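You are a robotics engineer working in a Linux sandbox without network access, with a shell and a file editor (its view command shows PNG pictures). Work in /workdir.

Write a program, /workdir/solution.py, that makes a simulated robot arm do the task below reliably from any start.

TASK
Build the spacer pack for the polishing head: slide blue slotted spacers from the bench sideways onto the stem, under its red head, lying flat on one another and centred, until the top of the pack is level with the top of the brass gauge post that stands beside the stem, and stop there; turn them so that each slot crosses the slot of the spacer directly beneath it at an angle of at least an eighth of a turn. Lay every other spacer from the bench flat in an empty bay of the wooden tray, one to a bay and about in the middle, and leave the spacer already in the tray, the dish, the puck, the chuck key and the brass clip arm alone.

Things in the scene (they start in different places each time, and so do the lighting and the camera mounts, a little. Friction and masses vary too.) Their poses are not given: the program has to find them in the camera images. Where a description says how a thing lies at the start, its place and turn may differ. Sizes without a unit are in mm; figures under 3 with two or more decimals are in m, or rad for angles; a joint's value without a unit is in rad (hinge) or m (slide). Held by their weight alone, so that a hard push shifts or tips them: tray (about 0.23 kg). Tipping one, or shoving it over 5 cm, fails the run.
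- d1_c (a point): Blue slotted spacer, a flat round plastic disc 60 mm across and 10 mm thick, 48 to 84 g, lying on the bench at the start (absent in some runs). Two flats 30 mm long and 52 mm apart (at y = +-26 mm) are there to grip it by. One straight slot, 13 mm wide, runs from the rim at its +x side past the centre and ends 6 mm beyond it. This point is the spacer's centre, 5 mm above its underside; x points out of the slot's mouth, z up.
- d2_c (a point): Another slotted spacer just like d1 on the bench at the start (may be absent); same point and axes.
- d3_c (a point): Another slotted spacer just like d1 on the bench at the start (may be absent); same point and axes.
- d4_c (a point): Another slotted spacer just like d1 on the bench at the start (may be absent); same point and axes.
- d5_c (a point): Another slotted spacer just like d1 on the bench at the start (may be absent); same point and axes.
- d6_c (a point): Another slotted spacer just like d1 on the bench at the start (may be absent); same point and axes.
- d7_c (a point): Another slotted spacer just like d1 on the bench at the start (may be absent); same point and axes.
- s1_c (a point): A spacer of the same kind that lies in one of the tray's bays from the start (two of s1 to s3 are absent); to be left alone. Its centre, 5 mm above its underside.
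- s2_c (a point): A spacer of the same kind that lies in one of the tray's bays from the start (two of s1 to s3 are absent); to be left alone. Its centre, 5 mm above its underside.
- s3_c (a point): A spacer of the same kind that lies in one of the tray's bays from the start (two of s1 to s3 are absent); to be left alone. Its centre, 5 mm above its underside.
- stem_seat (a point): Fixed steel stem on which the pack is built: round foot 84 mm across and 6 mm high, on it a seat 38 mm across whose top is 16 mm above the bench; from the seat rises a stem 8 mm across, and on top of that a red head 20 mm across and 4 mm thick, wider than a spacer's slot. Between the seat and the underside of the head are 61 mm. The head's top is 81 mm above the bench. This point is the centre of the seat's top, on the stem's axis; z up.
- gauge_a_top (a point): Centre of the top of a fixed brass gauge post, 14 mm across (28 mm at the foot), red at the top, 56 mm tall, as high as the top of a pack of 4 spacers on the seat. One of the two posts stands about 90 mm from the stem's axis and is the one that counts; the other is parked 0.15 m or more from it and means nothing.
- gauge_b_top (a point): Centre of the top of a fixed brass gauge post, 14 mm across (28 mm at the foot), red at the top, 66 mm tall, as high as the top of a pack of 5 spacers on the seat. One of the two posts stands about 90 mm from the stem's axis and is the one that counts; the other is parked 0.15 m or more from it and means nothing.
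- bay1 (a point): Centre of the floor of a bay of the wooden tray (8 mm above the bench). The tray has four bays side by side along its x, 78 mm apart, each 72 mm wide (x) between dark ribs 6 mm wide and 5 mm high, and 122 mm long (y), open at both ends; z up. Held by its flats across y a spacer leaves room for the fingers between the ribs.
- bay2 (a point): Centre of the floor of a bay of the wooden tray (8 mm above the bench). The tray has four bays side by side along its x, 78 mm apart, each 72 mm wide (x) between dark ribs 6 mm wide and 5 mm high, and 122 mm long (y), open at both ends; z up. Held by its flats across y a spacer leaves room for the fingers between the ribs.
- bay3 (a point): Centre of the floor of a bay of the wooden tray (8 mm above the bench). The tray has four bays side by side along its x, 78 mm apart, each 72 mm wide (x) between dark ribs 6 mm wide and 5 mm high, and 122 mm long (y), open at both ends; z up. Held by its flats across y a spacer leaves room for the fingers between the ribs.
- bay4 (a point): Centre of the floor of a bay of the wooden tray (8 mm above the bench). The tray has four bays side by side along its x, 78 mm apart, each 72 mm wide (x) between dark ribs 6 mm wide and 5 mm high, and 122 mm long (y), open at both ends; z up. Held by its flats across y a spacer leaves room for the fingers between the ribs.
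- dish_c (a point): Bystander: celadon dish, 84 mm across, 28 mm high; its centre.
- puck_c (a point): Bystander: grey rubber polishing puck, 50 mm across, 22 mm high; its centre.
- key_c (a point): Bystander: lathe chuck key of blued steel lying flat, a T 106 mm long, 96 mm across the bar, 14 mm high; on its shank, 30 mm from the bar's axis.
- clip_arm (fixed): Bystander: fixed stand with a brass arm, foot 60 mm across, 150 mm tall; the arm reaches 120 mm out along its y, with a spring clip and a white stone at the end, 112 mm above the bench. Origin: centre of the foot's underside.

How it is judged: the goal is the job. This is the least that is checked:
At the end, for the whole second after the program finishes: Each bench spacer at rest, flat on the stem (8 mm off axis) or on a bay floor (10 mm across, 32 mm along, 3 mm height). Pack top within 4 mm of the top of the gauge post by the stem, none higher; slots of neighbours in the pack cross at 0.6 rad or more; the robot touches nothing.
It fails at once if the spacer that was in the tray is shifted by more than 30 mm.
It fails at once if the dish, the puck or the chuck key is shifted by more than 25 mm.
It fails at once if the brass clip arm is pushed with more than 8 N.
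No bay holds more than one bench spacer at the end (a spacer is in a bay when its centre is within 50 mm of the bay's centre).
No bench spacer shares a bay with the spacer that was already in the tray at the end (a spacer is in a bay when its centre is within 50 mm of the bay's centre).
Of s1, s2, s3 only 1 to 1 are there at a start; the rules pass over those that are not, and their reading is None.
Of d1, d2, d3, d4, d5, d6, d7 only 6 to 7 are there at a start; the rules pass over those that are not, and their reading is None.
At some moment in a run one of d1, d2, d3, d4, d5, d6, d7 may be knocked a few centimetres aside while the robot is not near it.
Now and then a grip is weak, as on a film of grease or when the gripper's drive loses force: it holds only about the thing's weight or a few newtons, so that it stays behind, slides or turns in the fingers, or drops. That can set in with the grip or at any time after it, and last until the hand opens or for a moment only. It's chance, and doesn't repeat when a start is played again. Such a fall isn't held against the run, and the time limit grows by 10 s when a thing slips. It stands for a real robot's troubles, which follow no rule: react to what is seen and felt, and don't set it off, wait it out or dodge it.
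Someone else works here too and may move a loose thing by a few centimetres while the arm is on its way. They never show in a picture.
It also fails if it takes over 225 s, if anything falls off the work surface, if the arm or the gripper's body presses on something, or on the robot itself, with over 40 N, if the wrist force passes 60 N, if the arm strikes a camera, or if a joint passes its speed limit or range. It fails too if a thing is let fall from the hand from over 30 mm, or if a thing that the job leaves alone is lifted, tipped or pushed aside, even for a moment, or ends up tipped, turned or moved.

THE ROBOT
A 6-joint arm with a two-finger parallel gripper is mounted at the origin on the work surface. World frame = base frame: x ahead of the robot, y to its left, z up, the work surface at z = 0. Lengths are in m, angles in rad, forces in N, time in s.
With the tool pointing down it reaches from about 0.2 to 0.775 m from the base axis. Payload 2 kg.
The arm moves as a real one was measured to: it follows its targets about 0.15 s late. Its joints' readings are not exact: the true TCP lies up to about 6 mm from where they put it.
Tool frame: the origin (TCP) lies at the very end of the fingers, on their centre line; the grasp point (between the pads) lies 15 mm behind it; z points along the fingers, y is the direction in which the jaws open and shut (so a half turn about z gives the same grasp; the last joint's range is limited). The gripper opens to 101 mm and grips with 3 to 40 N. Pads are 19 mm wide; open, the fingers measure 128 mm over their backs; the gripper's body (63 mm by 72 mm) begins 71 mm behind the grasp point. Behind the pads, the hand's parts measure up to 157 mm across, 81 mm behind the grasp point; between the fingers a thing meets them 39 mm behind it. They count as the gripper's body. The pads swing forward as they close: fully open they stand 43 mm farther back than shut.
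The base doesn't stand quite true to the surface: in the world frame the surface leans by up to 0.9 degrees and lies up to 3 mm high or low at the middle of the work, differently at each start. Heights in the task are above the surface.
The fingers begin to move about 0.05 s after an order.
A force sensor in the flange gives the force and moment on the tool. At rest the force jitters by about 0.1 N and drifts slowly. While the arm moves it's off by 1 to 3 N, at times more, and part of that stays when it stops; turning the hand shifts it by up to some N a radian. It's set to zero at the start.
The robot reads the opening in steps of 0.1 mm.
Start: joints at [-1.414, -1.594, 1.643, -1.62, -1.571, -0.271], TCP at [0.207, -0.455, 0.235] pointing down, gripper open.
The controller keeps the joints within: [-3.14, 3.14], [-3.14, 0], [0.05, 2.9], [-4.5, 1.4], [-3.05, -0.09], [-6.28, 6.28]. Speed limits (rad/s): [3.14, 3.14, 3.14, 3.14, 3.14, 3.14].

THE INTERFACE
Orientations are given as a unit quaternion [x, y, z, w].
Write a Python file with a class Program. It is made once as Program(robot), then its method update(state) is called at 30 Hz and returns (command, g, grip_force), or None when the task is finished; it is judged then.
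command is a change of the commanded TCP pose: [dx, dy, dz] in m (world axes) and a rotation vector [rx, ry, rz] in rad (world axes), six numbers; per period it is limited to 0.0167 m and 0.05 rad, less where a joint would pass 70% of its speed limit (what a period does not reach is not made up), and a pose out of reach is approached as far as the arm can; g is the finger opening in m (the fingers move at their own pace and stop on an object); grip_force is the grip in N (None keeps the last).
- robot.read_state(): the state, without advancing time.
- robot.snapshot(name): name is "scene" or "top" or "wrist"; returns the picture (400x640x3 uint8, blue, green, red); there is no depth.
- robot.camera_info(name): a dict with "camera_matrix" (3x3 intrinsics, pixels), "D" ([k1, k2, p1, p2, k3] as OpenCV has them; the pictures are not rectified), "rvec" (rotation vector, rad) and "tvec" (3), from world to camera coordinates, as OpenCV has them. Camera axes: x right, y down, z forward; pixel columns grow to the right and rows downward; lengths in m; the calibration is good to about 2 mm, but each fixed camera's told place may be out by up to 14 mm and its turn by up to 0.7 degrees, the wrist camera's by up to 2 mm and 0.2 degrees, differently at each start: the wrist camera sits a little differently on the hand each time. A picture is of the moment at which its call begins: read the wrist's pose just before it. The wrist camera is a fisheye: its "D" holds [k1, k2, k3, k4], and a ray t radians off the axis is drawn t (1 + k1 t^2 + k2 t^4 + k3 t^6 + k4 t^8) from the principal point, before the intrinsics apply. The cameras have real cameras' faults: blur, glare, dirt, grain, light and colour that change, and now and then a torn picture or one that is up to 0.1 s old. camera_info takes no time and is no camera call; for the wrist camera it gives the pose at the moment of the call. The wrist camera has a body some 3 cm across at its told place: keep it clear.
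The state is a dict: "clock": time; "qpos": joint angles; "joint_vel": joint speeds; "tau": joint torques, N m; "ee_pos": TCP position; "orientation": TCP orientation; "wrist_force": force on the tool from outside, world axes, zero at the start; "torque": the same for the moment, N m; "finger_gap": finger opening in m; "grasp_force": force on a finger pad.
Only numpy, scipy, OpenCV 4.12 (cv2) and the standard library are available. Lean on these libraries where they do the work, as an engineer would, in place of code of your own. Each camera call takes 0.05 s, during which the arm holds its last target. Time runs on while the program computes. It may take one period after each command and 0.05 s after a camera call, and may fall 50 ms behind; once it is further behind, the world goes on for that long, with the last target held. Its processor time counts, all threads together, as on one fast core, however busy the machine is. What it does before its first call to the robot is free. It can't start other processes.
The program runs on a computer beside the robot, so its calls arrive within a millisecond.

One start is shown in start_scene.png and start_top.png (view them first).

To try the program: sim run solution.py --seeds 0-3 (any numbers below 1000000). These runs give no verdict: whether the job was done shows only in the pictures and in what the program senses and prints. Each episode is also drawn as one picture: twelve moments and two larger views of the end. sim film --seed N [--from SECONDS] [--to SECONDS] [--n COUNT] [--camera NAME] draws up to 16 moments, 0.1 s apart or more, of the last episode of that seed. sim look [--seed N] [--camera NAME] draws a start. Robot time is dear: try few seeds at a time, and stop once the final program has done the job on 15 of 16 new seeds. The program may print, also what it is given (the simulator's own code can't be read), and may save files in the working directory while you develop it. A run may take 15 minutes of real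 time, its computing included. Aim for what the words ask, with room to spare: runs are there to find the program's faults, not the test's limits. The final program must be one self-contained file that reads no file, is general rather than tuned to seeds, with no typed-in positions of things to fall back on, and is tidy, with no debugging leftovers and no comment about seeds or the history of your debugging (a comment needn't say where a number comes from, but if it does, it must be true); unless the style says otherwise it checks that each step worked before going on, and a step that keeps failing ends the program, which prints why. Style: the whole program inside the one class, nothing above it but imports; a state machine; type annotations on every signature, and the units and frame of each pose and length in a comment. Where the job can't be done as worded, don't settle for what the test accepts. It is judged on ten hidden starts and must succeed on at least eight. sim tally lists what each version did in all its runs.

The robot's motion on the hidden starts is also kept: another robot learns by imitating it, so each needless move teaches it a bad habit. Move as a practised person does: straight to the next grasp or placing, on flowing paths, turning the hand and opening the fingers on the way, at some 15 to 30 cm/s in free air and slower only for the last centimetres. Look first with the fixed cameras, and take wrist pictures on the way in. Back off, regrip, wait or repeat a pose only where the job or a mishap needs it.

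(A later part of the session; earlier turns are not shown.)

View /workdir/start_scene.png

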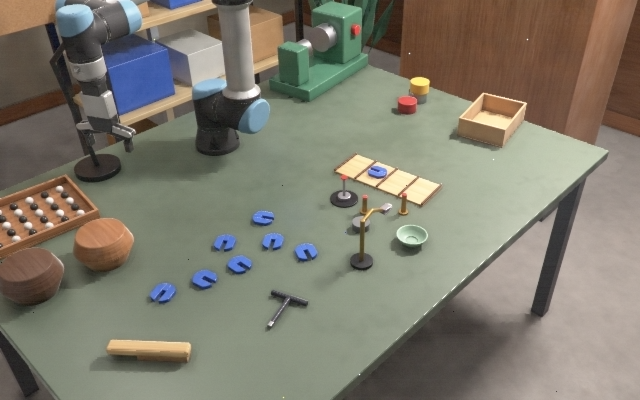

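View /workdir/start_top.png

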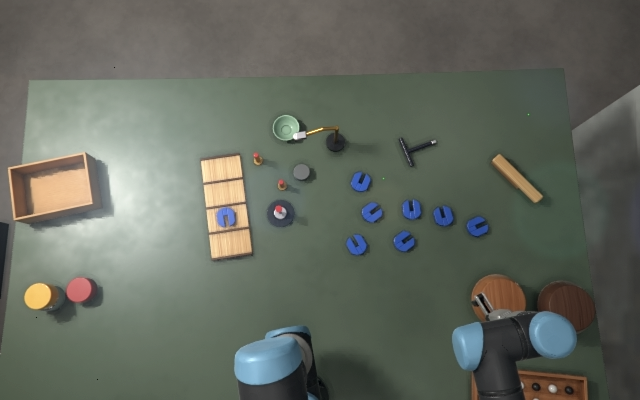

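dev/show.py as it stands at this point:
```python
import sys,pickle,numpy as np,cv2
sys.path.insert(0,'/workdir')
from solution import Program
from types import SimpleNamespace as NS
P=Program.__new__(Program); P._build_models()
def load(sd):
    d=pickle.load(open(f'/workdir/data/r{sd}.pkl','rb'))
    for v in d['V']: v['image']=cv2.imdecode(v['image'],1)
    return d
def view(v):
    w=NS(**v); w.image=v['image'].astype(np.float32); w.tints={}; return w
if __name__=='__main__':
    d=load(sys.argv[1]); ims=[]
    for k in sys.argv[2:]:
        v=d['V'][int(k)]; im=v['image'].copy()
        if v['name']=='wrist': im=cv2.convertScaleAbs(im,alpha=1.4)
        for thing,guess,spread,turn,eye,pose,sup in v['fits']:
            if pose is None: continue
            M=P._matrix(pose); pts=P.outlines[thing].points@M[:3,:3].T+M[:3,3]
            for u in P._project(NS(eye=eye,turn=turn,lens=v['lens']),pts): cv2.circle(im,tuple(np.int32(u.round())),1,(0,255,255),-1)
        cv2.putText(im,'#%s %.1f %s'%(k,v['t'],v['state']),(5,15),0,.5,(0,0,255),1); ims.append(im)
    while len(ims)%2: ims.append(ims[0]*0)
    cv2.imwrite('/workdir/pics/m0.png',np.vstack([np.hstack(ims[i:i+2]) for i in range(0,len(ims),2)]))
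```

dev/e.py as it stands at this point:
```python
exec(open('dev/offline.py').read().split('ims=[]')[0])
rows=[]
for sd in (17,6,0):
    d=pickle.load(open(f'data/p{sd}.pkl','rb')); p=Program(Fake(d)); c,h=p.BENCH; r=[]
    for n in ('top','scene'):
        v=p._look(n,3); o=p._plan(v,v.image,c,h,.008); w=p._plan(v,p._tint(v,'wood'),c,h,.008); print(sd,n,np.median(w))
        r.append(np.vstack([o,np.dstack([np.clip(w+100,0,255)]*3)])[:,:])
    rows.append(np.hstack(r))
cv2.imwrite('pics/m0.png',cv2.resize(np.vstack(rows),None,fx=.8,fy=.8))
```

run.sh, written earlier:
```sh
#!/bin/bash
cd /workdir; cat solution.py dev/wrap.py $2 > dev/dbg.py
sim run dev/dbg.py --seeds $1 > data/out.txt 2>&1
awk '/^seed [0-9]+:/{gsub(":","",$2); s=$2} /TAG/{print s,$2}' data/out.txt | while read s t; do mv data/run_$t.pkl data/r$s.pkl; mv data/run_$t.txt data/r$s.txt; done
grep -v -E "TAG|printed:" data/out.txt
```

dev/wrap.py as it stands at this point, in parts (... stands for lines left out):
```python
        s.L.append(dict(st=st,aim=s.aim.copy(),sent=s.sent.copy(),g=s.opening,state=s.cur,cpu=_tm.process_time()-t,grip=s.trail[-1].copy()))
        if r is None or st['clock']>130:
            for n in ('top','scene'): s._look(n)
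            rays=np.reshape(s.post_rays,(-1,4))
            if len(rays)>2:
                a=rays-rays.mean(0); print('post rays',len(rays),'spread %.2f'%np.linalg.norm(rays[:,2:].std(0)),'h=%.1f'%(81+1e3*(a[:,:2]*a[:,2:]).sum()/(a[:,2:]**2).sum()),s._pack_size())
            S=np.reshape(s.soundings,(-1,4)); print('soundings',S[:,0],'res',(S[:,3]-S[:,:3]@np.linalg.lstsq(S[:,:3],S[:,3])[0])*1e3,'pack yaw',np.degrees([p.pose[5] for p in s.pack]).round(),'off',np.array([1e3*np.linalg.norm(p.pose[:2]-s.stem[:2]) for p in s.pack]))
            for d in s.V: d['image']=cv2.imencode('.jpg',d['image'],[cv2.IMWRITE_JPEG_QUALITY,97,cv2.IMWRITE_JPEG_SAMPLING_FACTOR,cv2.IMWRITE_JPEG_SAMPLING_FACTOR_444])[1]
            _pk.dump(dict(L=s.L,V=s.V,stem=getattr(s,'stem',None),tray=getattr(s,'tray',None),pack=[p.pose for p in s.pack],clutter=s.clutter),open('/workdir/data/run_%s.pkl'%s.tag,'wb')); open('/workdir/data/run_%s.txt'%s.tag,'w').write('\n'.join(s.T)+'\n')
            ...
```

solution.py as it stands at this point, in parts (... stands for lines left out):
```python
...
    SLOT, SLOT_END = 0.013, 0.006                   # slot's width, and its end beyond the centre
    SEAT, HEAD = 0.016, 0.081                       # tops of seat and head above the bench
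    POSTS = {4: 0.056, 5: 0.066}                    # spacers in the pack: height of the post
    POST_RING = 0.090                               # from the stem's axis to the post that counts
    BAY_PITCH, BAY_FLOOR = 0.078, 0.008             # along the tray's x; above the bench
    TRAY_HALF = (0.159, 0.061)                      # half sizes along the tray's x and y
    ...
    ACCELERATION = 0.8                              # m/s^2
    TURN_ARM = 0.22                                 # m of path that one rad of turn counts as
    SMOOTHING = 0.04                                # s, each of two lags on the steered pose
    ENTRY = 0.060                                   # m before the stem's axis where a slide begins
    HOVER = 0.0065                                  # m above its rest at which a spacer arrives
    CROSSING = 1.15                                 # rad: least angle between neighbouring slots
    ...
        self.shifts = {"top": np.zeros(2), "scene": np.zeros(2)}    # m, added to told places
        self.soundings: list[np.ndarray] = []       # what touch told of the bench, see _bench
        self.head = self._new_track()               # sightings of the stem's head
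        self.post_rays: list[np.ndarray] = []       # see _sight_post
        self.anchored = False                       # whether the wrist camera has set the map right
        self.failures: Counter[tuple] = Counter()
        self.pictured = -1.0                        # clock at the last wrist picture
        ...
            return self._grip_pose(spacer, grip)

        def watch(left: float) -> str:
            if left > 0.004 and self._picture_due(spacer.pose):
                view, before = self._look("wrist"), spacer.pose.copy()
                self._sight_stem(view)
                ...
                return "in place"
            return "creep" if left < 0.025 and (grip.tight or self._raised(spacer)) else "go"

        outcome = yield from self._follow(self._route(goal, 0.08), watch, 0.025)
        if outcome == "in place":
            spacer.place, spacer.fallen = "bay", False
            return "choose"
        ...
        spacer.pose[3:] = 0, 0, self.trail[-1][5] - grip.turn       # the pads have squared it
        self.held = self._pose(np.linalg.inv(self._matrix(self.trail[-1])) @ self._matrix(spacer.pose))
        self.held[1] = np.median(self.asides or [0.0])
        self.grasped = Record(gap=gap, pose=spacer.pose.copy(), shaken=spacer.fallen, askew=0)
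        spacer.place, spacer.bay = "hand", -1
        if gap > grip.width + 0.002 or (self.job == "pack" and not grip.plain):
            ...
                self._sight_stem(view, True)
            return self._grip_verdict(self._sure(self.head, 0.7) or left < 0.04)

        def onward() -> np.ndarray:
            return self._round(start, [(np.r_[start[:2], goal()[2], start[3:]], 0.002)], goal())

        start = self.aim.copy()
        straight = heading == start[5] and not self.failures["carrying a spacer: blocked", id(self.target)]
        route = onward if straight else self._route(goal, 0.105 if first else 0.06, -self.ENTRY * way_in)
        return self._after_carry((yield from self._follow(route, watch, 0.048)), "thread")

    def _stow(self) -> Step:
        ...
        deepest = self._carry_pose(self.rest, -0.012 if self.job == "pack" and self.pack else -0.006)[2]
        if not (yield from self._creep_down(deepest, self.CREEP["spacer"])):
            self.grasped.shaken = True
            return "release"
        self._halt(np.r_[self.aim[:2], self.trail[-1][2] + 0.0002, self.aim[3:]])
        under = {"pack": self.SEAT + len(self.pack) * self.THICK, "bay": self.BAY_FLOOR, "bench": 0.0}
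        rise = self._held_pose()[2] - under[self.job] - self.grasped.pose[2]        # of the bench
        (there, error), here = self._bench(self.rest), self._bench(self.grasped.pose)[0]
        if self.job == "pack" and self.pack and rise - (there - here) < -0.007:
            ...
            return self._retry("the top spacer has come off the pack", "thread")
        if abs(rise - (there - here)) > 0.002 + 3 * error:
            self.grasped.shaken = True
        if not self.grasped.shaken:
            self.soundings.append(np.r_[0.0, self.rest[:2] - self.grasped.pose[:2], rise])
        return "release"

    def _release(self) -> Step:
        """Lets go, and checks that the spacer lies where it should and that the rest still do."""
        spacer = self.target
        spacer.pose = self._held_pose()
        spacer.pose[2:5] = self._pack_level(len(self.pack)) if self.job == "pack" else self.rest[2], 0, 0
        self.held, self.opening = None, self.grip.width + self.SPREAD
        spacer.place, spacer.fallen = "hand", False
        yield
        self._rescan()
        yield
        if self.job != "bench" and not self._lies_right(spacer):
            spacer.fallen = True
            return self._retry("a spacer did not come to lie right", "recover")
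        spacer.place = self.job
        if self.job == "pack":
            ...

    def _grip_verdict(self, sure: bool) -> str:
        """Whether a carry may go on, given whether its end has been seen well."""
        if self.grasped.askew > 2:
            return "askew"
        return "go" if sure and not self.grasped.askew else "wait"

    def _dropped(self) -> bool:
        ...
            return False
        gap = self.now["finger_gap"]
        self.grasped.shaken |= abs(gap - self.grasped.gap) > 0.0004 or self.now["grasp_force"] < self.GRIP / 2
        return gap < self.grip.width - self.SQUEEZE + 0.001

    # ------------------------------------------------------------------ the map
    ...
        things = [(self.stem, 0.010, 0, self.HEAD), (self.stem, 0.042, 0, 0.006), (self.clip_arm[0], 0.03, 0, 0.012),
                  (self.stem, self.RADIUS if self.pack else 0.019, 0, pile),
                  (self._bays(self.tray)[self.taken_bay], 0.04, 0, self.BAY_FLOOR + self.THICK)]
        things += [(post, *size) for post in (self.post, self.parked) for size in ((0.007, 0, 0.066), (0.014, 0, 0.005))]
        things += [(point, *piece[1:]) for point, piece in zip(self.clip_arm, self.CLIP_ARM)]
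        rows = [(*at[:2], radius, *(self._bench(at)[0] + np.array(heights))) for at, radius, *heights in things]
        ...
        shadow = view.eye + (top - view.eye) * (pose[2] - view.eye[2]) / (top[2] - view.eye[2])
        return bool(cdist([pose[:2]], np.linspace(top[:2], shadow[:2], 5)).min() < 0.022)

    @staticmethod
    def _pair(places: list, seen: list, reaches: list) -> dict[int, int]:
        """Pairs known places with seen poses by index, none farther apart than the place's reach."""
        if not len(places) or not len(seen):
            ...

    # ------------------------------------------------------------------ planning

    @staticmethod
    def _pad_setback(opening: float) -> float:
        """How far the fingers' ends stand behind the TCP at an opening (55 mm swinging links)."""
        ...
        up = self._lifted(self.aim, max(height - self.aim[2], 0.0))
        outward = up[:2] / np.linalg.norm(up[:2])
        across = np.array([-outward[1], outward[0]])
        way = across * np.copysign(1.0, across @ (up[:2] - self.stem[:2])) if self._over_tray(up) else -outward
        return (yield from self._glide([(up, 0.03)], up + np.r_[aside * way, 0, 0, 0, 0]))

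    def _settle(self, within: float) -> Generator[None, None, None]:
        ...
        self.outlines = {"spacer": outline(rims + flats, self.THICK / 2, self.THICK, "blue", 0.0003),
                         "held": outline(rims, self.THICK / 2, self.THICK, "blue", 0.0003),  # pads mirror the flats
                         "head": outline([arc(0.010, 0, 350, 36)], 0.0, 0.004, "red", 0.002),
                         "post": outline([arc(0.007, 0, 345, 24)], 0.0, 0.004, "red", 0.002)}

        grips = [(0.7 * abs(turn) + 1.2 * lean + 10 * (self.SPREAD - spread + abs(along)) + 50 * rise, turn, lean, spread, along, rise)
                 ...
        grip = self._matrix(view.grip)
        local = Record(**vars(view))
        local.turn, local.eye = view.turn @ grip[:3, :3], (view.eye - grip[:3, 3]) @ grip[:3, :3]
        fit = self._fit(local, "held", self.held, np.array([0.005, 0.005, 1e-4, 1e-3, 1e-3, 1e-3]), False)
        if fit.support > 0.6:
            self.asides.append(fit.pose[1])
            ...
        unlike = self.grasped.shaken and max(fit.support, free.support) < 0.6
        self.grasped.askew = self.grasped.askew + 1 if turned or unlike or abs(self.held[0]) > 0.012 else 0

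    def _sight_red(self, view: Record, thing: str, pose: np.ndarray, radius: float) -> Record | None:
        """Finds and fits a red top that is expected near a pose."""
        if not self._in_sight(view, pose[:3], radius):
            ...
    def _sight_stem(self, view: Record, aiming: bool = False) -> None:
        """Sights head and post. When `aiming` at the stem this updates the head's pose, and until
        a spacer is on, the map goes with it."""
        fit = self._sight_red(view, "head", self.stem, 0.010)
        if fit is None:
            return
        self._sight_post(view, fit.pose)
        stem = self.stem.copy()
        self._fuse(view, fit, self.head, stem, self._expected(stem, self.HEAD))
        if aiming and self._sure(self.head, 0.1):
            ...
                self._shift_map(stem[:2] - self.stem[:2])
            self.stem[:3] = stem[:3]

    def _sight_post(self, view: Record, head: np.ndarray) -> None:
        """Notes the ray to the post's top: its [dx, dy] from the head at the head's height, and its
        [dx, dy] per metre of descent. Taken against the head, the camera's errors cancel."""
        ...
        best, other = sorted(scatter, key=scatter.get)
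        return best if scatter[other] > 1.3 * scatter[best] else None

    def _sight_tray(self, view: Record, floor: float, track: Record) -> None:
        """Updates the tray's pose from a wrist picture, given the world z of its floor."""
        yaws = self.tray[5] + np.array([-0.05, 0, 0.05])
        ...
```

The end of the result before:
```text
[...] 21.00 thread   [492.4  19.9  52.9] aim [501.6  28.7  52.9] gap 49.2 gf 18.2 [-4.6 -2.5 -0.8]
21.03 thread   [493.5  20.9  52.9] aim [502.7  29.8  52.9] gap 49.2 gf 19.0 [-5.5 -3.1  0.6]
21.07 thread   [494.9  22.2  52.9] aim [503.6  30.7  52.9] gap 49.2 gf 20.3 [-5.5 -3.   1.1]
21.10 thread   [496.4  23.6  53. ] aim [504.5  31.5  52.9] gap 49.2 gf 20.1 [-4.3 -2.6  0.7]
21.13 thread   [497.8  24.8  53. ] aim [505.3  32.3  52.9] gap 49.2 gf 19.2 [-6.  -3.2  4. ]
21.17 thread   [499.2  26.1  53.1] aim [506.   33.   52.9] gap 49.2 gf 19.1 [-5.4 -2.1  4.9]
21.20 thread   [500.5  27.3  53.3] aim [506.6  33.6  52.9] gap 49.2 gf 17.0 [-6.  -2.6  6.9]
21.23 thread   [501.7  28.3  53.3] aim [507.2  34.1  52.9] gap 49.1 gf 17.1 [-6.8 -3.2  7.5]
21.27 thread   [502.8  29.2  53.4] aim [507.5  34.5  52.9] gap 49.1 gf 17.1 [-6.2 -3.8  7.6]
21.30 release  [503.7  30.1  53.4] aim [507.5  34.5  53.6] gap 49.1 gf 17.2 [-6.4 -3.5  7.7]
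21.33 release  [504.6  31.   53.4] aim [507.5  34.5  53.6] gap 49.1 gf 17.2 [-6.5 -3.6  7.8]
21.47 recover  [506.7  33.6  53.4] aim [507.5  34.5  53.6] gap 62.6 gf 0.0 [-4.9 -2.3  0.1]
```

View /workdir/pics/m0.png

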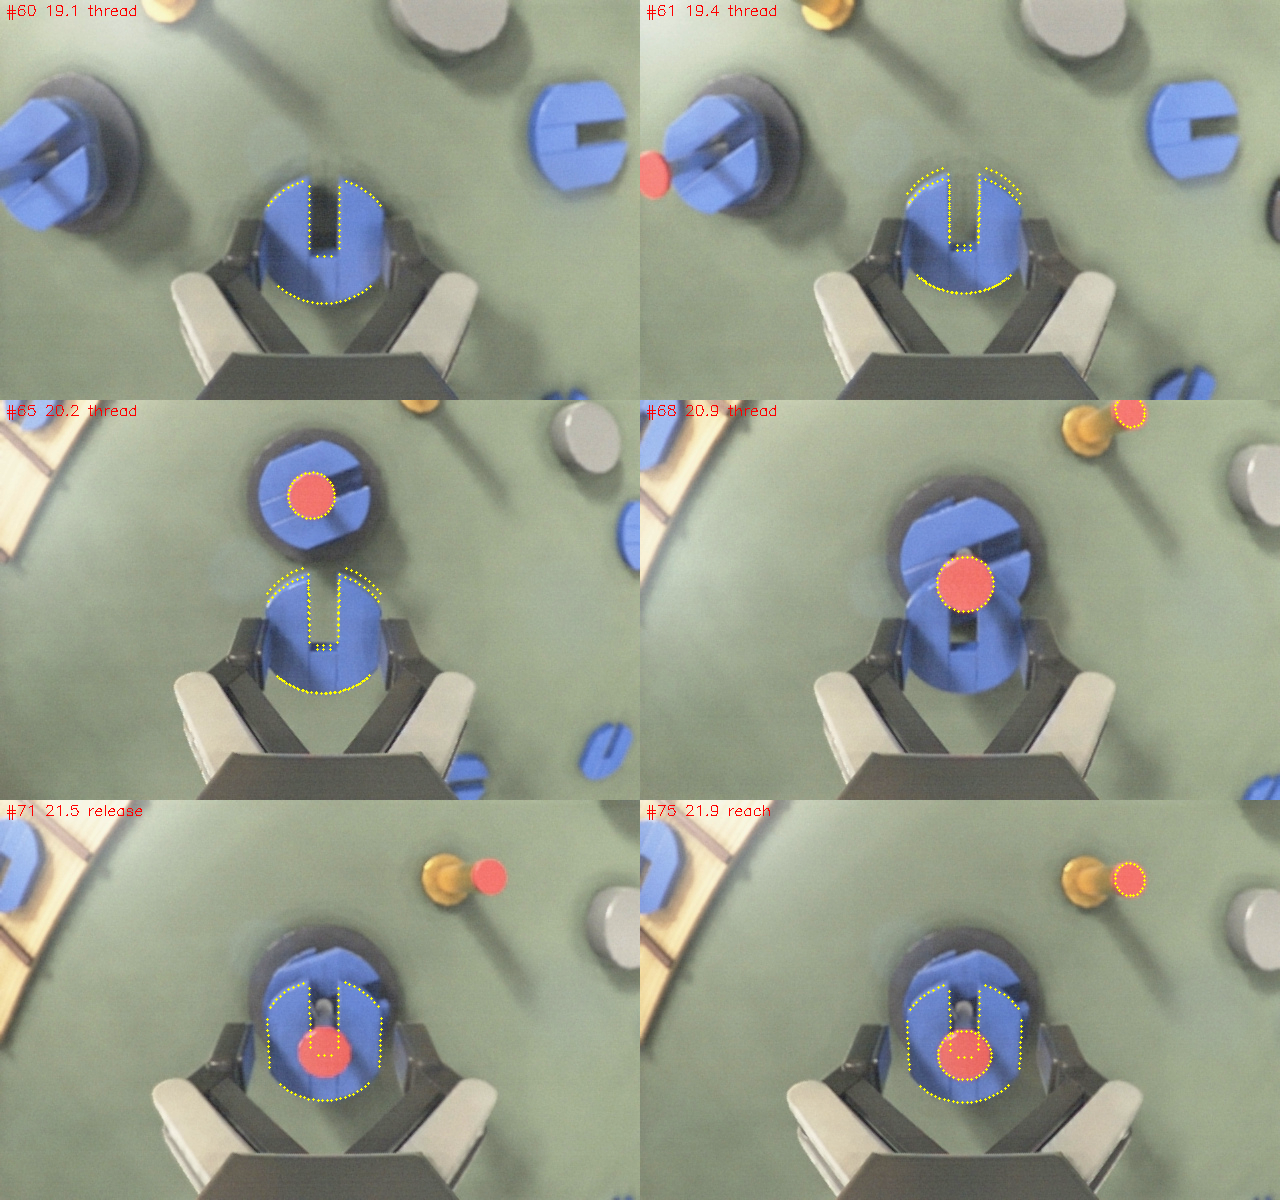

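```bash
cd /workdir && cat > dev/post.py <<'EOF'
import sys; sys.path.insert(0,'/workdir/dev')
from show import *
import re
np.set_printoptions(precision=1,suppress=True,linewidth=220)
a=np.radians(np.linspace(0,350,36)); n=np.c_[np.cos(a),np.sin(a),0*a]
P.outlines['foot']=NS(points=0.014*n,normals=n,wall=0.004,tint='brass',swell=0.002)
crops=[]
for sd in sys.argv[1:]:
    d=load(sd); bench=d['stem'][2]-0.081; hs=[];sl=[]
    for k,v in enumerate(d['V']):
        ps=[f for f in v['fits'] if f[0]=='post' and f[6] and f[6]>0.7]
        if not ps: continue
        w=view(v); top=ps[0][5]; eye=v['eye']
        slope=(top[:2]-eye[:2])/(eye[2]-top[2])
        g=np.r_[eye[:2]+slope*(eye[2]-bench-0.061),bench+0.004,0,0,0]
        f=P._fit(w,'foot',g,np.array([.006,.006,1e-4,1e-3,1e-3,1e-3]))
        if f.support<0.5: continue
        off=f.pose[:2]-eye[:2]
        h=eye[2]-bench-off@slope/(slope@slope)
        hs.append((h*1e3,np.linalg.norm(slope)*10,f.support*10,f.shown*10,np.cross(off,slope)/np.linalg.norm(slope)*1e3))
        if len(hs) in(2,6):
            im=cv2.resize(cv2.convertScaleAbs(v['image'],alpha=1.4),None,fx=3,fy=3,interpolation=cv2.INTER_CUBIC)
            for pts in (f.pose[:3]+0.014*n, top[:3]+0.007*n):
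                for u in P._project(w,pts): cv2.circle(im,tuple(np.int32(u*3+1)),1,(255,0,0),-1)
            c=np.int32(P._project(w,np.array([f.pose[:3]+[0,0,.025]]))[0]*3); im=np.pad(im,((160,160),(160,160),(0,0)))
            crops.append(im[c[1]:c[1]+320,c[0]:c[0]+320])
    hs=np.array(hs); print(sd,len(d['pack']),len(hs)); 
    if len(hs): print(hs.T[:,:30])
while len(crops)%4: crops.append(crops[0]*0)
cv2.imwrite('pics/m0.png',np.vstack([np.hstack(crops[i:i+4]) for i in range(0,len(crops),4)]))
EOF
ls data/r*.pkl; python3 dev/post.py 0 2 4 5 110 113 137 2>&1 | grep -v -i deprec
```

View /workdir/pics/m0.png

```text
data/r0.pkl
data/r1.pkl
data/r11.pkl
data/r110.pkl
data/r113.pkl
data/r137.pkl
data/r2.pkl
data/r3.pkl
data/r4.pkl
data/r5.pkl
  hs.append((h*1e3,np.linalg.norm(slope)*10,f.support*10,f.shown*10,np.cross(off,slope)/np.linalg.norm(slope)*1e3))
0 5 10
[[63.5 65.8 66.1 65.8 65.3 60.6 66.5 67.1 63.2 63.1]
 [ 3.7  4.7  5.6  5.8  5.8  4.   4.8  1.2  5.8  8.1]
 [ 5.   5.6  6.5  6.1  5.9  6.2  8.3  6.2  6.1  5. ]
 [10.  10.   8.6  8.6  8.9  5.8  8.1  5.8  6.4  6.7]
 [ 0.9  1.  -0.5  0.1 -0.1  0.3 -0.5  1.3  0.5 -1.7]]
2 5 21
[[62.2 59.4 60.5 64.3 64.5 65.  66.5 61.7 63.4 64.6 65.1 64.5 63.9 62.7 62.2 64.3 64.7 64.6 63.1 64.7 64.7]
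 [ 9.   2.3  3.4  5.8  5.9  5.8  1.   1.3  3.6  5.9  8.3 11.   7.1  5.3  7.3  5.3  5.2  5.2  4.7  5.4  5.9]
 [ 8.5  8.1  8.3  8.1  8.6  8.6  9.7  8.6  8.1  8.6  8.3  8.6  8.6  8.9  8.2  8.6  8.6  8.3  7.8  8.3  8.3]
 [ 5.6 10.  10.  10.  10.  10.  10.  10.  10.  10.  10.  10.  10.  10.   7.8 10.  10.  10.  10.  10.   8.3]
 [ 1.   0.1  0.5 -0.8 -0.8 -0.8 -1.4  1.   1.1  1.4  1.4  1.6  1.2  0.9 -0.1 -0.9 -0.8 -0.9 -1.1 -1.  -0.8]]
4 4 8
[[54.5 54.1 54.  53.7 55.5 55.4 54.8 55.1]
 [ 7.4  5.6  2.7  4.6  4.1  4.9  5.4  5.7]
 [ 8.9  8.6  7.8  8.3  7.8  8.3  8.6  8.3]
 [10.  10.  10.  10.  10.  10.  10.  10. ]
 [-0.8 -0.5 -0.1 -0.2 -0.2  0.   0.2  0.3]]
5 4 16
[[53.2 53.4 53.7 53.8 53.6 53.6 53.7 53.7 54.7 52.  53.1 54.5 55.1 52.8 54.4 55.6]
 [ 2.9  4.   4.8  5.   5.   5.6  5.9  6.4  3.7  2.   4.   6.1  8.3  2.9  7.4  8.1]
 [ 8.1  8.1  8.3  8.3  8.6  8.3  8.6  8.6  8.1  8.1  8.1  8.3  8.3  7.5  8.1  8.3]
 [10.  10.  10.  10.  10.  10.  10.  10.  10.  10.  10.  10.  10.  10.  10.  10. ]
 [-0.5 -0.6 -0.5 -0.6 -0.5  0.2  0.2  0.2 -0.5  0.2  0.5  0.6  0.7 -0.5  0.5 -0.2]]
110 5 28
[[63.7 63.4 63.3 64.6 63.5 62.5 62.7 61.3 60.5 60.8 66.4 66.1 58.1 62.1 63.8 64.2 64.4 64.4 63.6 62.8 64.1 63.7 63.1 62.7 63.6 63.8 63.8 63.9]
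 [ 5.6  4.5  4.9  6.2  3.   2.7  2.8  2.7  1.7  1.1  2.6  2.6  1.2  2.8  4.7  5.8  6.3  6.6  4.3  2.9  5.3  5.   3.4  4.3  5.1  5.3  5.3  4.6]
 [ 8.6  8.9  8.3  8.9  8.1  7.8  7.8  7.8  7.8  8.6  8.1  7.8  8.9  7.5  8.3  8.3  8.3  8.6  8.3  7.8  7.7  8.9  8.1  8.5  8.1  8.3  6.7  8.3]
 [10.   9.7 10.  10.  10.  10.  10.  10.  10.  10.  10.  10.  10.  10.  10.  10.  10.  10.  10.  10.   9.7  9.7 10.   9.2 10.  10.  10.  10. ]
 [ 0.5  0.1  0.   0.2 -0.8 -0.7 -0.5 -0.2 -0.3  0.9  0.9  0.9  0.1 -0.1 -0.1 -0.2 -0.4 -0.3 -0.1 -0.3  1.1  0.8  0.5 -0.1 -0.2 -0.3 -0.1 -1. ]]
113 1 21
[[64.9 63.7 64.5 65.2 64.1 64.7 64.8 64.6 64.4 64.9 64.7 64.8 64.6 64.7 64.6 64.4 64.8 64.8 64.8 64.8 65. ]
 [ 2.9  2.4  2.   2.8  3.4  4.8  4.3  4.2  4.   3.9  3.9  3.9  4.   4.   4.1  4.1  4.1  4.2  4.2  4.3  4.5]
 [ 7.8  7.5  7.5  8.1  8.3  8.1  8.3  8.6  8.1  8.3  8.3  8.3  8.1  8.1  8.3  8.3  8.3  8.3  8.1  8.3  8.1]
 [10.  10.  10.  10.  10.  10.  10.   9.7 10.  10.  10.   9.7 10.  10.  10.  10.  10.  10.  10.  10.  10. ]
 [-0.1 -0.1 -0.1  0.1  0.2  0.1  0.1 -0.   0.1  0.  -0.   0.1 -0.   0.1 -0.1  0.1 -0.  -0.1  0.   0.   0. ]]
137 5 17
[[64.9 63.2 63.4 64.  64.8 60.8 65.5 65.7 63.3 64.2 64.  64.  63.2 64.8 53.4 65.9 62.7]
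 [11.   5.5  4.3  4.9  3.9  2.1  6.   7.9  4.7  5.4  5.7  6.   5.1  2.8  8.2 10.7  3.7]
 [ 8.5 10.   9.7 10.  10.   7.8  9.7 10.  10.  10.  10.   8.8  8.3  8.1  9.7  9.6  8.5]
 [ 7.5  8.6  8.6  8.1  8.1 10.   8.3  8.3  7.8  8.1  8.3  9.4 10.  10.   8.3  7.8  9.4]
 [ 1.1  0.4  0.3  0.7  1.2  0.1  1.   0.5  0.1  0.2  0.3  0.3  0.3  0.9  0.5  0.4  0.2]]
```

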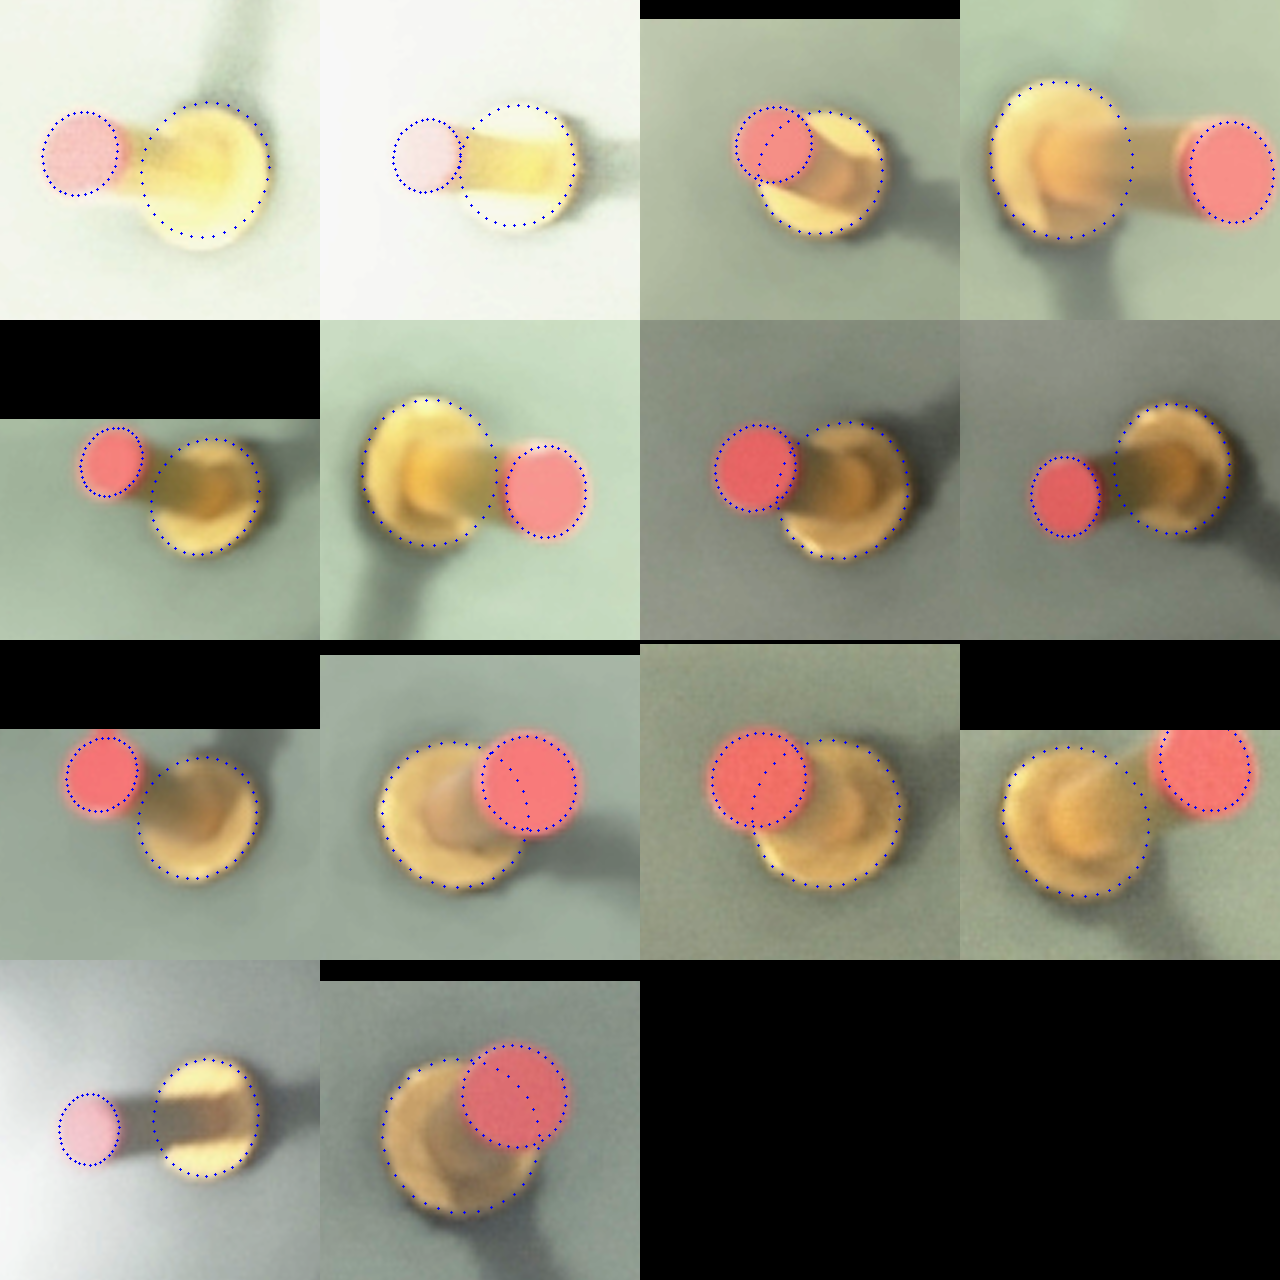

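```bash
cd /workdir && cp solution.py dev/v8.py && cat > /tmp/e.py <<'EOF'
exec(open('dev/ed.py').read())
# post
rep('''    POST_RING = 0.090 ''','''    POST_FOOT = 0.006                               # top of a post's foot above the bench
    POST_RING = 0.090 ''')
rep('''        self.post_rays: list[np.ndarray] = []       # see _sight_post
''','''        self.post_heights: list[float] = []         # m, readings of the post that counts
''')
rep('''                         "post": outline([arc(0.007, 0, 345, 24)], 0.0, 0.004, "red", 0.002)}''',
'''                         "post": outline([arc(0.007, 0, 345, 24)], 0.0, 0.004, "red", 0.002),
                         "foot": outline([arc(0.014, 0, 350, 36)], 0.0, self.POST_FOOT, "brass", 0.002)}''')
rep('''((0.007, 0, 0.066), (0.014, 0, 0.005))]''','''((0.007, 0, 0.066), (0.014, 0, self.POST_FOOT))]''')
rep('''        fit = self._sight_red(view, "head", self.stem, 0.010)
        if fit is None:
            return
        self._sight_post(view, fit.pose)
''','''        if len(self.post_heights) < 15 or self._pack_size() is None:
            self._sight_post(view)
        fit = self._sight_red(view, "head", self.stem, 0.010)
        if fit is None:
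            return
''')
between('''    def _sight_post(''','''    def _sight_tray(''','''    def _sight_post(self, view: Record) -> None:
        """Reads the post's height from how far its top is drawn beside its foot in a slanting view."""
        top = self._sight_red(view, "post", self.post, 0.007)
        if top is None:
            return
        slope = (top.pose[:2] - view.eye[:2]) / (view.eye[2] - top.pose[2])     # [dx, dy] per metre down
        ground = self._bench(self.post)[0]
        guess = np.r_[top.pose[:2], ground + self.POST_FOOT, 0, 0, 0]
        foot = self._fit(view, "foot", guess, np.array([0.006, 0.006, 1e-4, 1e-3, 1e-3, 1e-3]))
        if foot.support > 0.55 and foot.shown > 0.5 and np.linalg.norm(slope) > 0.3:
            self.post_heights.append(view.eye[2] - ground - (foot.pose[:2] - view.eye[:2]) @ slope / (slope @ slope))

    def _pack_size(self) -> int | None:
        """The number of spacers that the post asks for, or None while its height is unclear."""
        for count, height in self.POSTS.items():
            alike = np.abs(np.array(self.post_heights) - height) < 0.0045
            if alike.sum() >= 2 and alike.mean() > 0.6:
                return count
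        return None

''')
# withdraw
rep('''        way = across * np.copysign(1.0, across @ (up[:2] - self.stem[:2])) if self._over_tray(up) else -outward
        return (yield from self._glide([(up, 0.03)], up + np.r_[aside * way, 0, 0, 0, 0]))''',
'''        if self._over_tray(up):
            way = across * np.copysign(aside, across @ (up[:2] - self.stem[:2]))
        else:
            way = -outward * np.clip(np.linalg.norm(up[:2]) - self.NEAREST, 0.0, aside)
        return (yield from self._glide([(up, 0.03)], up + np.r_[way, 0, 0, 0, 0]))''')
rep('''    ENTRY = 0.060 ''','''    NEAREST = 0.35                                  # m from the base axis to which the hand withdraws
    ENTRY = 0.060 ''')
# lower
between('''        rise = self._held_pose()[2] - under''','''        return "release"

    def _release''','''        felt = self._held_pose()[2] - under[self.job]       # world z that it would have on the bench
        level, error = self._bench(self.rest)
        miss = felt - self.THICK / 2 - level
        if self.job == "pack" and self.pack and miss < -0.007 and not self.grasped.shaken:
            lost = self.pack.pop()
            lost.place, lost.fallen, lost.pose = "bench", True, self._behind_pack(lost.pose[5])
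            return self._retry("the top spacer has come off the pack", "thread")
        self.grasped.shaken |= abs(miss) > 0.002 + 3 * error
        if not self.grasped.shaken:
            self.soundings.append(np.r_[0.0, self.rest[:2] - self.grasped.pose[:2], felt - self.grasped.pose[2]])
''')
# slip
rep('''        return gap < self.grip.width - self.SQUEEZE + 0.001''','''        return gap < self.grip.width - self.SQUEEZE + 0.001 and self.now["grasp_force"] < 3.0''')
rep('''        if self.grasped.askew > 2:
            return "askew"
''','''        if self.grasped.askew > 2 and not self._half_on():
            return "askew"
''')
rep('''        return "go" if sure and not self.grasped.askew else "wait"''','''        return "go" if self._half_on() or (sure and not self.grasped.askew) else "wait"''')
between('''        fit = self._fit(local, "held", self.held, np.array([0.005''','''    def _sight_red(''','''        if not self.grasped.shaken:
            fit = self._fit(local, "held", self.held, np.array([0.005, 0.005, 1e-4, 1e-3, 1e-3, 1e-3]), False)
            if fit.support > 0.6 and abs(fit.pose[0] - self.grasped.held[0]) < 0.003:
                self.asides.append(fit.pose[1])
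                self.held[:2] = self.held[0] + 0.6 * (fit.pose[0] - self.held[0]), np.median(self.asides)
                self.grasped.askew = 0
                return
        fit = self._fit(local, "held", self.held, np.array([0.008, 0.001, 0.003, 1e-3, 0.2, 1e-3]), False)
        if fit.support > 0.6:
            self.held[[0, 2]] += 0.6 * (fit.pose - self.held)[[0, 2]]
            limits = (0.008, 0.0035, 0.1) if self.job == "pack" else (0.012, 0.008, 0.2)    # x, z, pitch
            askew = np.any(np.abs(fit.pose - self.grasped.held)[[0, 2, 4]] > limits)
        else:
            askew = self.grasped.shaken
        self.grasped.askew = self.grasped.askew + 1 if askew else 0

''')
rep('''Record(gap=gap, pose=spacer.pose.copy(), shaken=spacer.fallen, askew=0)''','''Record(gap=gap, pose=spacer.pose.copy(), held=self.held.copy(), shaken=spacer.fallen, askew=0)''')
# direct routes
rep('''        def onward() -> np.ndarray:
            return self._round(start, [(np.r_[start[:2], goal()[2], start[3:]], 0.002)], goal())

        start = self.aim.copy()
        straight = heading == start[5] and not self.failures["carrying a spacer: blocked", id(self.target)]
        route = onward if straight else self._route(goal, 0.105 if first else 0.06, -self.ENTRY * way_in)
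''','''        if heading == self.aim[5] and not self.failures["carrying a spacer: blocked", id(self.target)]:
            route = self._short_route(goal)
        else:
            route = self._route(goal, 0.105 if first else 0.06, -self.ENTRY * way_in)
''')
rep('''    @staticmethod
    def _round(''','''    def _short_route(self, goal: Callable[[], np.ndarray]) -> Callable[[], np.ndarray]:
        """The way to a goal close by, up and across or across and down, as a function giving its poses."""
        start = self.aim.copy()

        def course() -> np.ndarray:
            end = goal()
            lower = start if start[2] < end[2] else end
            return self._round(start, [(lower + abs(end[2] - start[2]) * self.UP, 0.002)], end)

        return course

    @staticmethod
    def _round(''')
rep('''        outcome = yield from self._follow(self._route(goal, 0.08), watch, 0.025)
''','''        around = np.all(np.abs(goal() - self.aim) < (0.008, 0.008, 0.015, 0.05, 0.05, 0.15))
        outcome = yield from self._follow(self._short_route(goal) if around else self._route(goal, 0.08), watch, 0.025)
''')
rep('''            if left > 0.004 and self._picture_due(spacer.pose):''','''            if (left > 0.004 or not self._sure(track, 0.7)) and self._picture_due(spacer.pose):''')
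save()
s=open('dev/wrap.py').read()
a=s.index("            rays=np.reshape"); b=s.index("            S=np.reshape")
s=s[:a]+"            print('post',np.array(s.post_heights)*1e3,s._pack_size())\n"+s[b:]
open('dev/wrap.py','w').write(s)
EOF
python3 /tmp/e.py && dev/run.sh 5,113
```

```text
seed 5: ran (52.23 s, 0.78 s of it while the program computed)
  peaks (forces smoothed over 0.04 s; joint_speed as a share of its limit): {'wrist_N': 14.57, 'joint_speed': 0.49}
    27.7 s: a spacer slipped out of the fingers
    done: 4 on the stem, 2 in the tray
    post [54.3 55.  55.  55.7 55.4 55.  54.8 54.9 54.9 55.  55.  55.3 55.5 55.9 55.2] 4
    soundings [1. 1. 0. 0. 0. 0.] res [ 0.  -0.  -0.1  0.1  0.1 -0. ] pack yaw [-10. -77.  34. -34.] off [0.6 2.3 4.6 1.4]
seed 113: ran (59.92 s, 0.37 s of it while the program computed)
  peaks (forces smoothed over 0.04 s; joint_speed as a share of its limit): {'wrist_N': 12.07, 'joint_speed': 0.46}
    19.4 s: a spacer slipped out of the fingers
    50.4 s: the spacer has moved
    done: 5 on the stem, 2 in the tray
    post [65.  66.2 66.5 66.2 66.4 65.6 66.2 65.6] 5
    soundings [1. 0. 0. 0. 0. 0.] res [ 0.  -0.3  0.2  0.2 -0.   0.1] pack yaw [ 43. -24.  44. -47.  38.] off [0.4 3.8 0.9 4.6 0.4]
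seed 5 drawn, picture: /workdir/pics/film_44_5.png
seed 113 drawn, picture: /workdir/pics/film_44_113.png
2 run
```

View /workdir/pics/film_44_113.png

```bash
cd /workdir && grep -E "==|RETRY|LIES|BULGE" data/r113.txt | cut -c1-110
```

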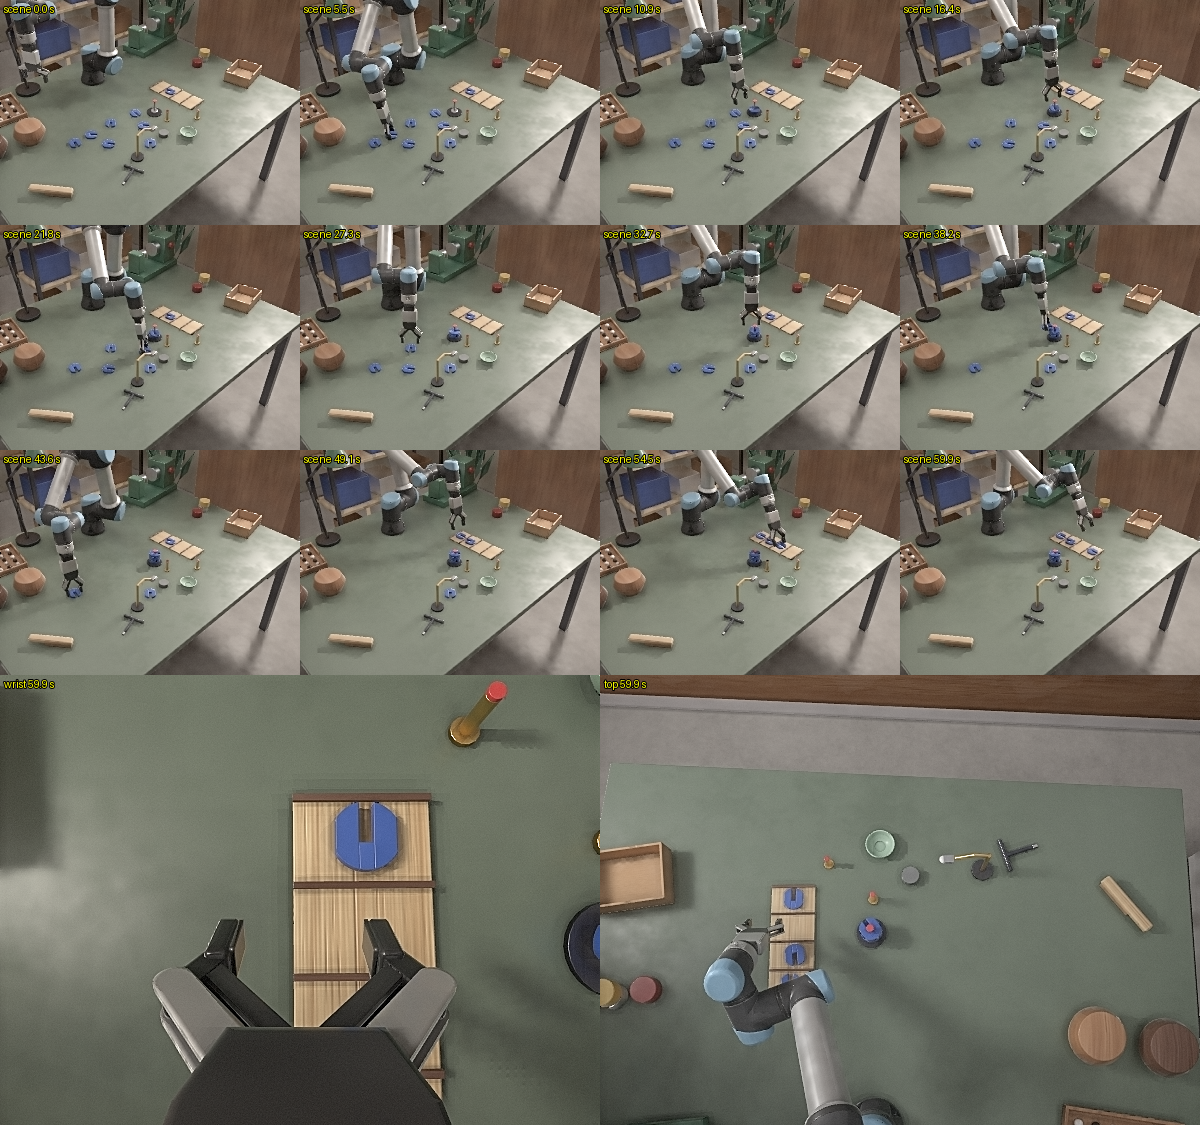

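```text
0.03 == choose aim [208.1 -456.4 244.0 -0.0 10.0 -65.5] err [-0.0 0.0 -0.0 0.0 0.0 0.0] grip None held None ga
0.03 == reach aim [208.1 -456.4 244.0 -0.0 10.0 -65.5] err [-0.0 0.0 -0.0 0.0 0.0 0.0] grip None held None gap
4.03 == feel aim [434.8 -330.4 7.9 0.0 -0.0 42.7] err [-0.0 -0.2 5.4 0.0 -0.0 0.1] grip 0 held None gap 66.0 g
4.99 == grasp aim [434.8 -330.4 8.6 0.0 -0.0 42.7] err [0.0 -0.0 -7.6 -0.0 -0.0 -0.0] grip 0 held None gap 66.
5.46 == thread aim [434.8 -330.4 8.6 0.0 -0.0 42.7] err [0.1 -0.2 0.1 -0.0 0.0 -0.0] grip 0 held [0.0 0.0 -0.2
8.81 == lower aim [511.6 38.2 34.7 -0.0 0.0 43.5] err [-4.3 -4.0 -0.1 0.0 0.0 0.0] grip 0 held [0.1 -0.8 -0.2 
9.61 == release aim [511.6 38.2 26.4 -0.0 0.0 43.5] err [-0.0 0.0 -0.2 0.0 0.0 -0.0] grip 0 held [0.1 -0.8 -0.
9.78 LIES True pack off 0.7 [512.8 38.0 25.9 0.0 0.0 43.5]
9.78 == choose aim [511.6 38.2 26.4 -0.0 0.0 43.5] err [-0.0 0.0 -0.5 0.0 0.0 -0.0] grip 0 held None gap 64.7 
9.78 == reach aim [511.6 38.2 26.4 -0.0 0.0 43.5] err [-0.0 0.0 -0.5 0.0 0.0 -0.0] grip 0 held None gap 64.7 g
12.11 == grasp aim [452.0 -51.7 9.6 0.0 -0.0 -9.6] err [-0.0 0.0 5.3 0.0 0.0 -0.0] grip 0 held None gap 66.0 g
12.11 BULGE #35 top 1 43 -0.4
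12.53 == thread aim [452.0 -51.7 9.6 0.0 -0.0 -9.6] err [0.2 -0.1 0.3 -0.0 -0.0 -0.0] grip 0 held [-0.3 -0.8 -
14.88 == lower aim [512.5 35.0 42.8 -0.0 -0.0 -24.4] err [-5.2 2.4 -0.1 -0.0 0.0 -0.0] grip 0 held [0.1 -0.8 -
15.51 == release aim [512.5 35.0 36.8 -0.0 -0.0 -24.4] err [-0.1 0.0 -0.2 -0.0 0.0 -0.0] grip 0 held [0.1 -0.8
15.68 LIES True pack off 0.7 [512.9 33.9 35.9 0.0 0.0 -24.4]
15.68 == choose aim [512.5 35.0 36.8 -0.0 -0.0 -24.4] err [-0.0 0.0 -0.5 -0.0 0.0 -0.0] grip 0 held None gap 6
15.68 == reach aim [512.5 35.0 36.8 -0.0 -0.0 -24.4] err [-0.0 0.0 -0.5 -0.0 0.0 -0.0] grip 0 held None gap 64
18.41 == grasp aim [559.9 -88.6 9.8 0.0 -0.0 38.2] err [-0.0 -0.0 5.6 0.0 0.0 -0.0] grip 0 held None gap 66.0 
18.41 BULGE #59 top 2 -24 0.4
18.82 == thread aim [559.9 -88.6 9.8 0.0 -0.0 38.2] err [0.2 -0.1 0.3 -0.0 -0.0 0.0] grip 0 held [-0.1 -0.8 -0
19.39 RETRY a spacer slipped out of the fingers recover
19.39 == recover aim [558.7 -87.5 101.7 -0.0 -0.0 38.3] err [1.8 -1.4 -38.5 -0.0 -0.0 -0.1] grip 0 held [-0.4 
19.79 == choose aim [558.7 -87.5 101.7 -0.0 -0.0 38.3] err [0.1 -0.1 -0.6 -0.0 -0.0 -0.0] grip 0 held None gap
19.79 == reach aim [558.7 -87.5 101.7 -0.0 -0.0 38.3] err [0.1 -0.1 -0.6 -0.0 -0.0 -0.0] grip 0 held None gap 
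21.29 == grasp aim [566.7 -85.3 9.8 0.0 -0.0 33.8] err [-0.0 0.0 5.8 0.0 0.0 -0.0] grip 0 held None gap 66.0 g
21.69 == thread aim [566.7 -85.3 9.8 0.0 -0.0 33.8] err [0.2 -0.1 0.3 -0.0 -0.0 -0.0] grip 0 held [-0.1 -0.8 -
23.77 == lower aim [512.1 39.0 55.1 -0.0 -0.0 43.9] err [-4.6 -4.4 -0.0 0.0 0.0 0.0] grip 0 held [-0.7 -0.8 -2
24.57 == release aim [512.1 39.0 46.9 -0.0 -0.0 43.9] err [0.0 0.0 -0.2 -0.0 -0.0 -0.0] grip 0 held [-0.7 -0.8
24.74 LIES True pack off 0.9 [513.0 38.4 46.0 0.0 0.0 43.9]
24.74 == choose aim [512.1 39.0 46.9 -0.0 -0.0 43.9] err [-0.0 0.0 -0.5 0.0 0.0 0.0] grip 0 held None gap 64.7
24.74 == reach aim [512.1 39.0 46.9 -0.0 -0.0 43.9] err [-0.0 0.0 -0.5 0.0 0.0 0.0] grip 0 held None gap 64.7 
27.86 == grasp aim [428.0 -205.9 9.0 0.0 -0.0 -46.8] err [0.1 -0.1 6.0 0.0 -0.0 -0.1] grip 0 held None gap 66.
27.86 BULGE #92 top 3 43 -0.3
28.27 == thread aim [428.0 -205.9 9.0 0.0 -0.0 -46.8] err [0.2 -0.2 0.3 0.0 -0.0 -0.0] grip 0 held [-0.3 -0.8 
31.29 == lower aim [511.8 33.8 62.8 0.0 -0.0 -47.3] err [-4.2 4.6 -0.1 -0.0 0.0 -0.0] grip 0 held [-0.1 -0.8 -
31.93 == release aim [511.8 33.8 56.9 0.0 -0.0 -47.3] err [-0.1 0.0 -0.2 -0.0 0.0 -0.0] grip 0 held [-0.1 -0.8
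32.09 LIES True pack off 0.4 [511.5 33.2 56.1 0.0 0.0 -47.3]
32.09 == choose aim [511.8 33.8 56.9 0.0 -0.0 -47.3] err [-0.0 0.0 -0.5 -0.0 0.0 0.0] grip 0 held None gap 64.
32.09 == reach aim [511.8 33.8 56.9 0.0 -0.0 -47.3] err [-0.0 0.0 -0.5 -0.0 0.0 0.0] grip 0 held None gap 64.7
35.46 == grasp aim [547.1 -309.0 9.1 0.0 -0.0 36.0] err [0.2 -0.1 6.5 -0.0 -0.0 -0.1] grip 0 held None gap 66.
35.46 BULGE #116 top 4 -47 -0.5
35.88 == thread aim [547.1 -309.0 9.1 0.0 -0.0 36.0] err [0.2 -0.1 0.4 -0.0 -0.0 -0.0] grip 0 held [-0.1 -0.8 
38.86 == lower aim [512.2 38.5 73.0 -0.0 -0.0 38.1] err [-4.2 -3.3 -0.1 0.0 0.0 0.0] grip 0 held [-0.2 -0.8 -0
39.49 == release aim [512.2 38.5 67.2 -0.0 -0.0 38.1] err [0.1 0.0 -0.2 -0.0 -0.0 0.0] grip 0 held [-0.2 -0.8 
39.66 LIES True pack off 0.4 [512.8 37.5 66.2 0.0 0.0 38.1]
39.66 == choose aim [512.2 38.5 67.2 -0.0 -0.0 38.1] err [-0.0 0.0 -0.5 0.0 0.0 -0.0] grip 0 held None gap 64.
39.66 == reach aim [512.2 38.5 67.2 -0.0 -0.0 38.1] err [-0.0 0.0 -0.5 0.0 0.0 -0.0] grip 0 held None gap 64.7
43.06 == grasp aim [431.2 -426.9 8.2 0.0 -0.0 -12.9] err [-0.0 0.0 5.5 0.0 0.0 -0.0] grip 0 held None gap 66.0
43.46 == stow aim [431.2 -426.9 8.2 0.0 -0.0 -12.9] err [0.1 -0.2 0.3 -0.0 -0.0 -0.0] grip 0 held [-0.2 -0.8 -
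47.46 == lower aim [359.9 245.2 30.0 -0.0 -0.0 3.1] err [-0.1 -0.1 6.1 -0.0 0.0 0.0] grip 0 held [0.2 -0.8 -3.
48.12 == release aim [359.9 245.2 23.7 -0.0 -0.0 3.1] err [0.0 0.0 -0.2 -0.0 -0.0 -0.0] grip 0 held [0.2 -0.8 
48.29 LIES True bay off 0.2 [360.3 244.2 18.8 0.0 0.0 3.1]
48.29 == choose aim [359.9 245.2 23.7 -0.0 -0.0 3.1] err [-0.0 -0.0 -0.5 -0.0 0.0 -0.0] grip 0 held None gap 6
48.29 == reach aim [359.9 245.2 23.7 -0.0 -0.0 3.1] err [-0.0 -0.0 -0.5 -0.0 0.0 -0.0] grip 0 held None gap 64
50.38 RETRY the spacer has moved reach
50.38 == reach aim [601.0 -80.2 111.1 -0.0 -18.6 -40.3] err [-35.3 32.8 2.0 -0.0 1.9 4.5] grip 18 held None ga
52.11 == grasp aim [675.2 -158.0 13.2 0.0 -20.6 -42.2] err [-2.3 2.1 5.2 0.0 -0.0 -0.0] grip 20 held None gap 
52.51 == stow aim [675.2 -158.0 13.2 0.0 -20.6 -42.2] err [0.1 -0.1 0.3 0.0 -0.0 -0.0] grip 20 held [5.1 -0.8 
55.77 == lower aim [589.7 258.8 30.7 0.0 -20.7 3.0] err [-3.1 -0.2 4.8 -0.0 0.0 -0.0] grip 20 held [5.1 -0.8 -
56.48 == release aim [589.7 258.8 23.8 0.0 -20.7 3.0] err [-0.0 -0.0 -0.2 -0.0 0.0 -0.0] grip 20 held [5.1 -0.
56.64 LIES True bay off 0.6 [597.2 258.3 19.3 0.0 0.0 3.0]
56.64 == choose aim [589.7 258.8 23.8 0.0 -20.7 3.0] err [-0.0 -0.0 -0.5 -0.0 0.0 -0.0] grip 20 held None gap 
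56.64 == verify aim [589.7 258.8 23.8 0.0 -20.7 3.0] err [-0.0 -0.0 -0.5 -0.0 0.0 -0.0] grip 20 held None gap 
58.23 BULGE #170 top 5 -47 -1.0
```

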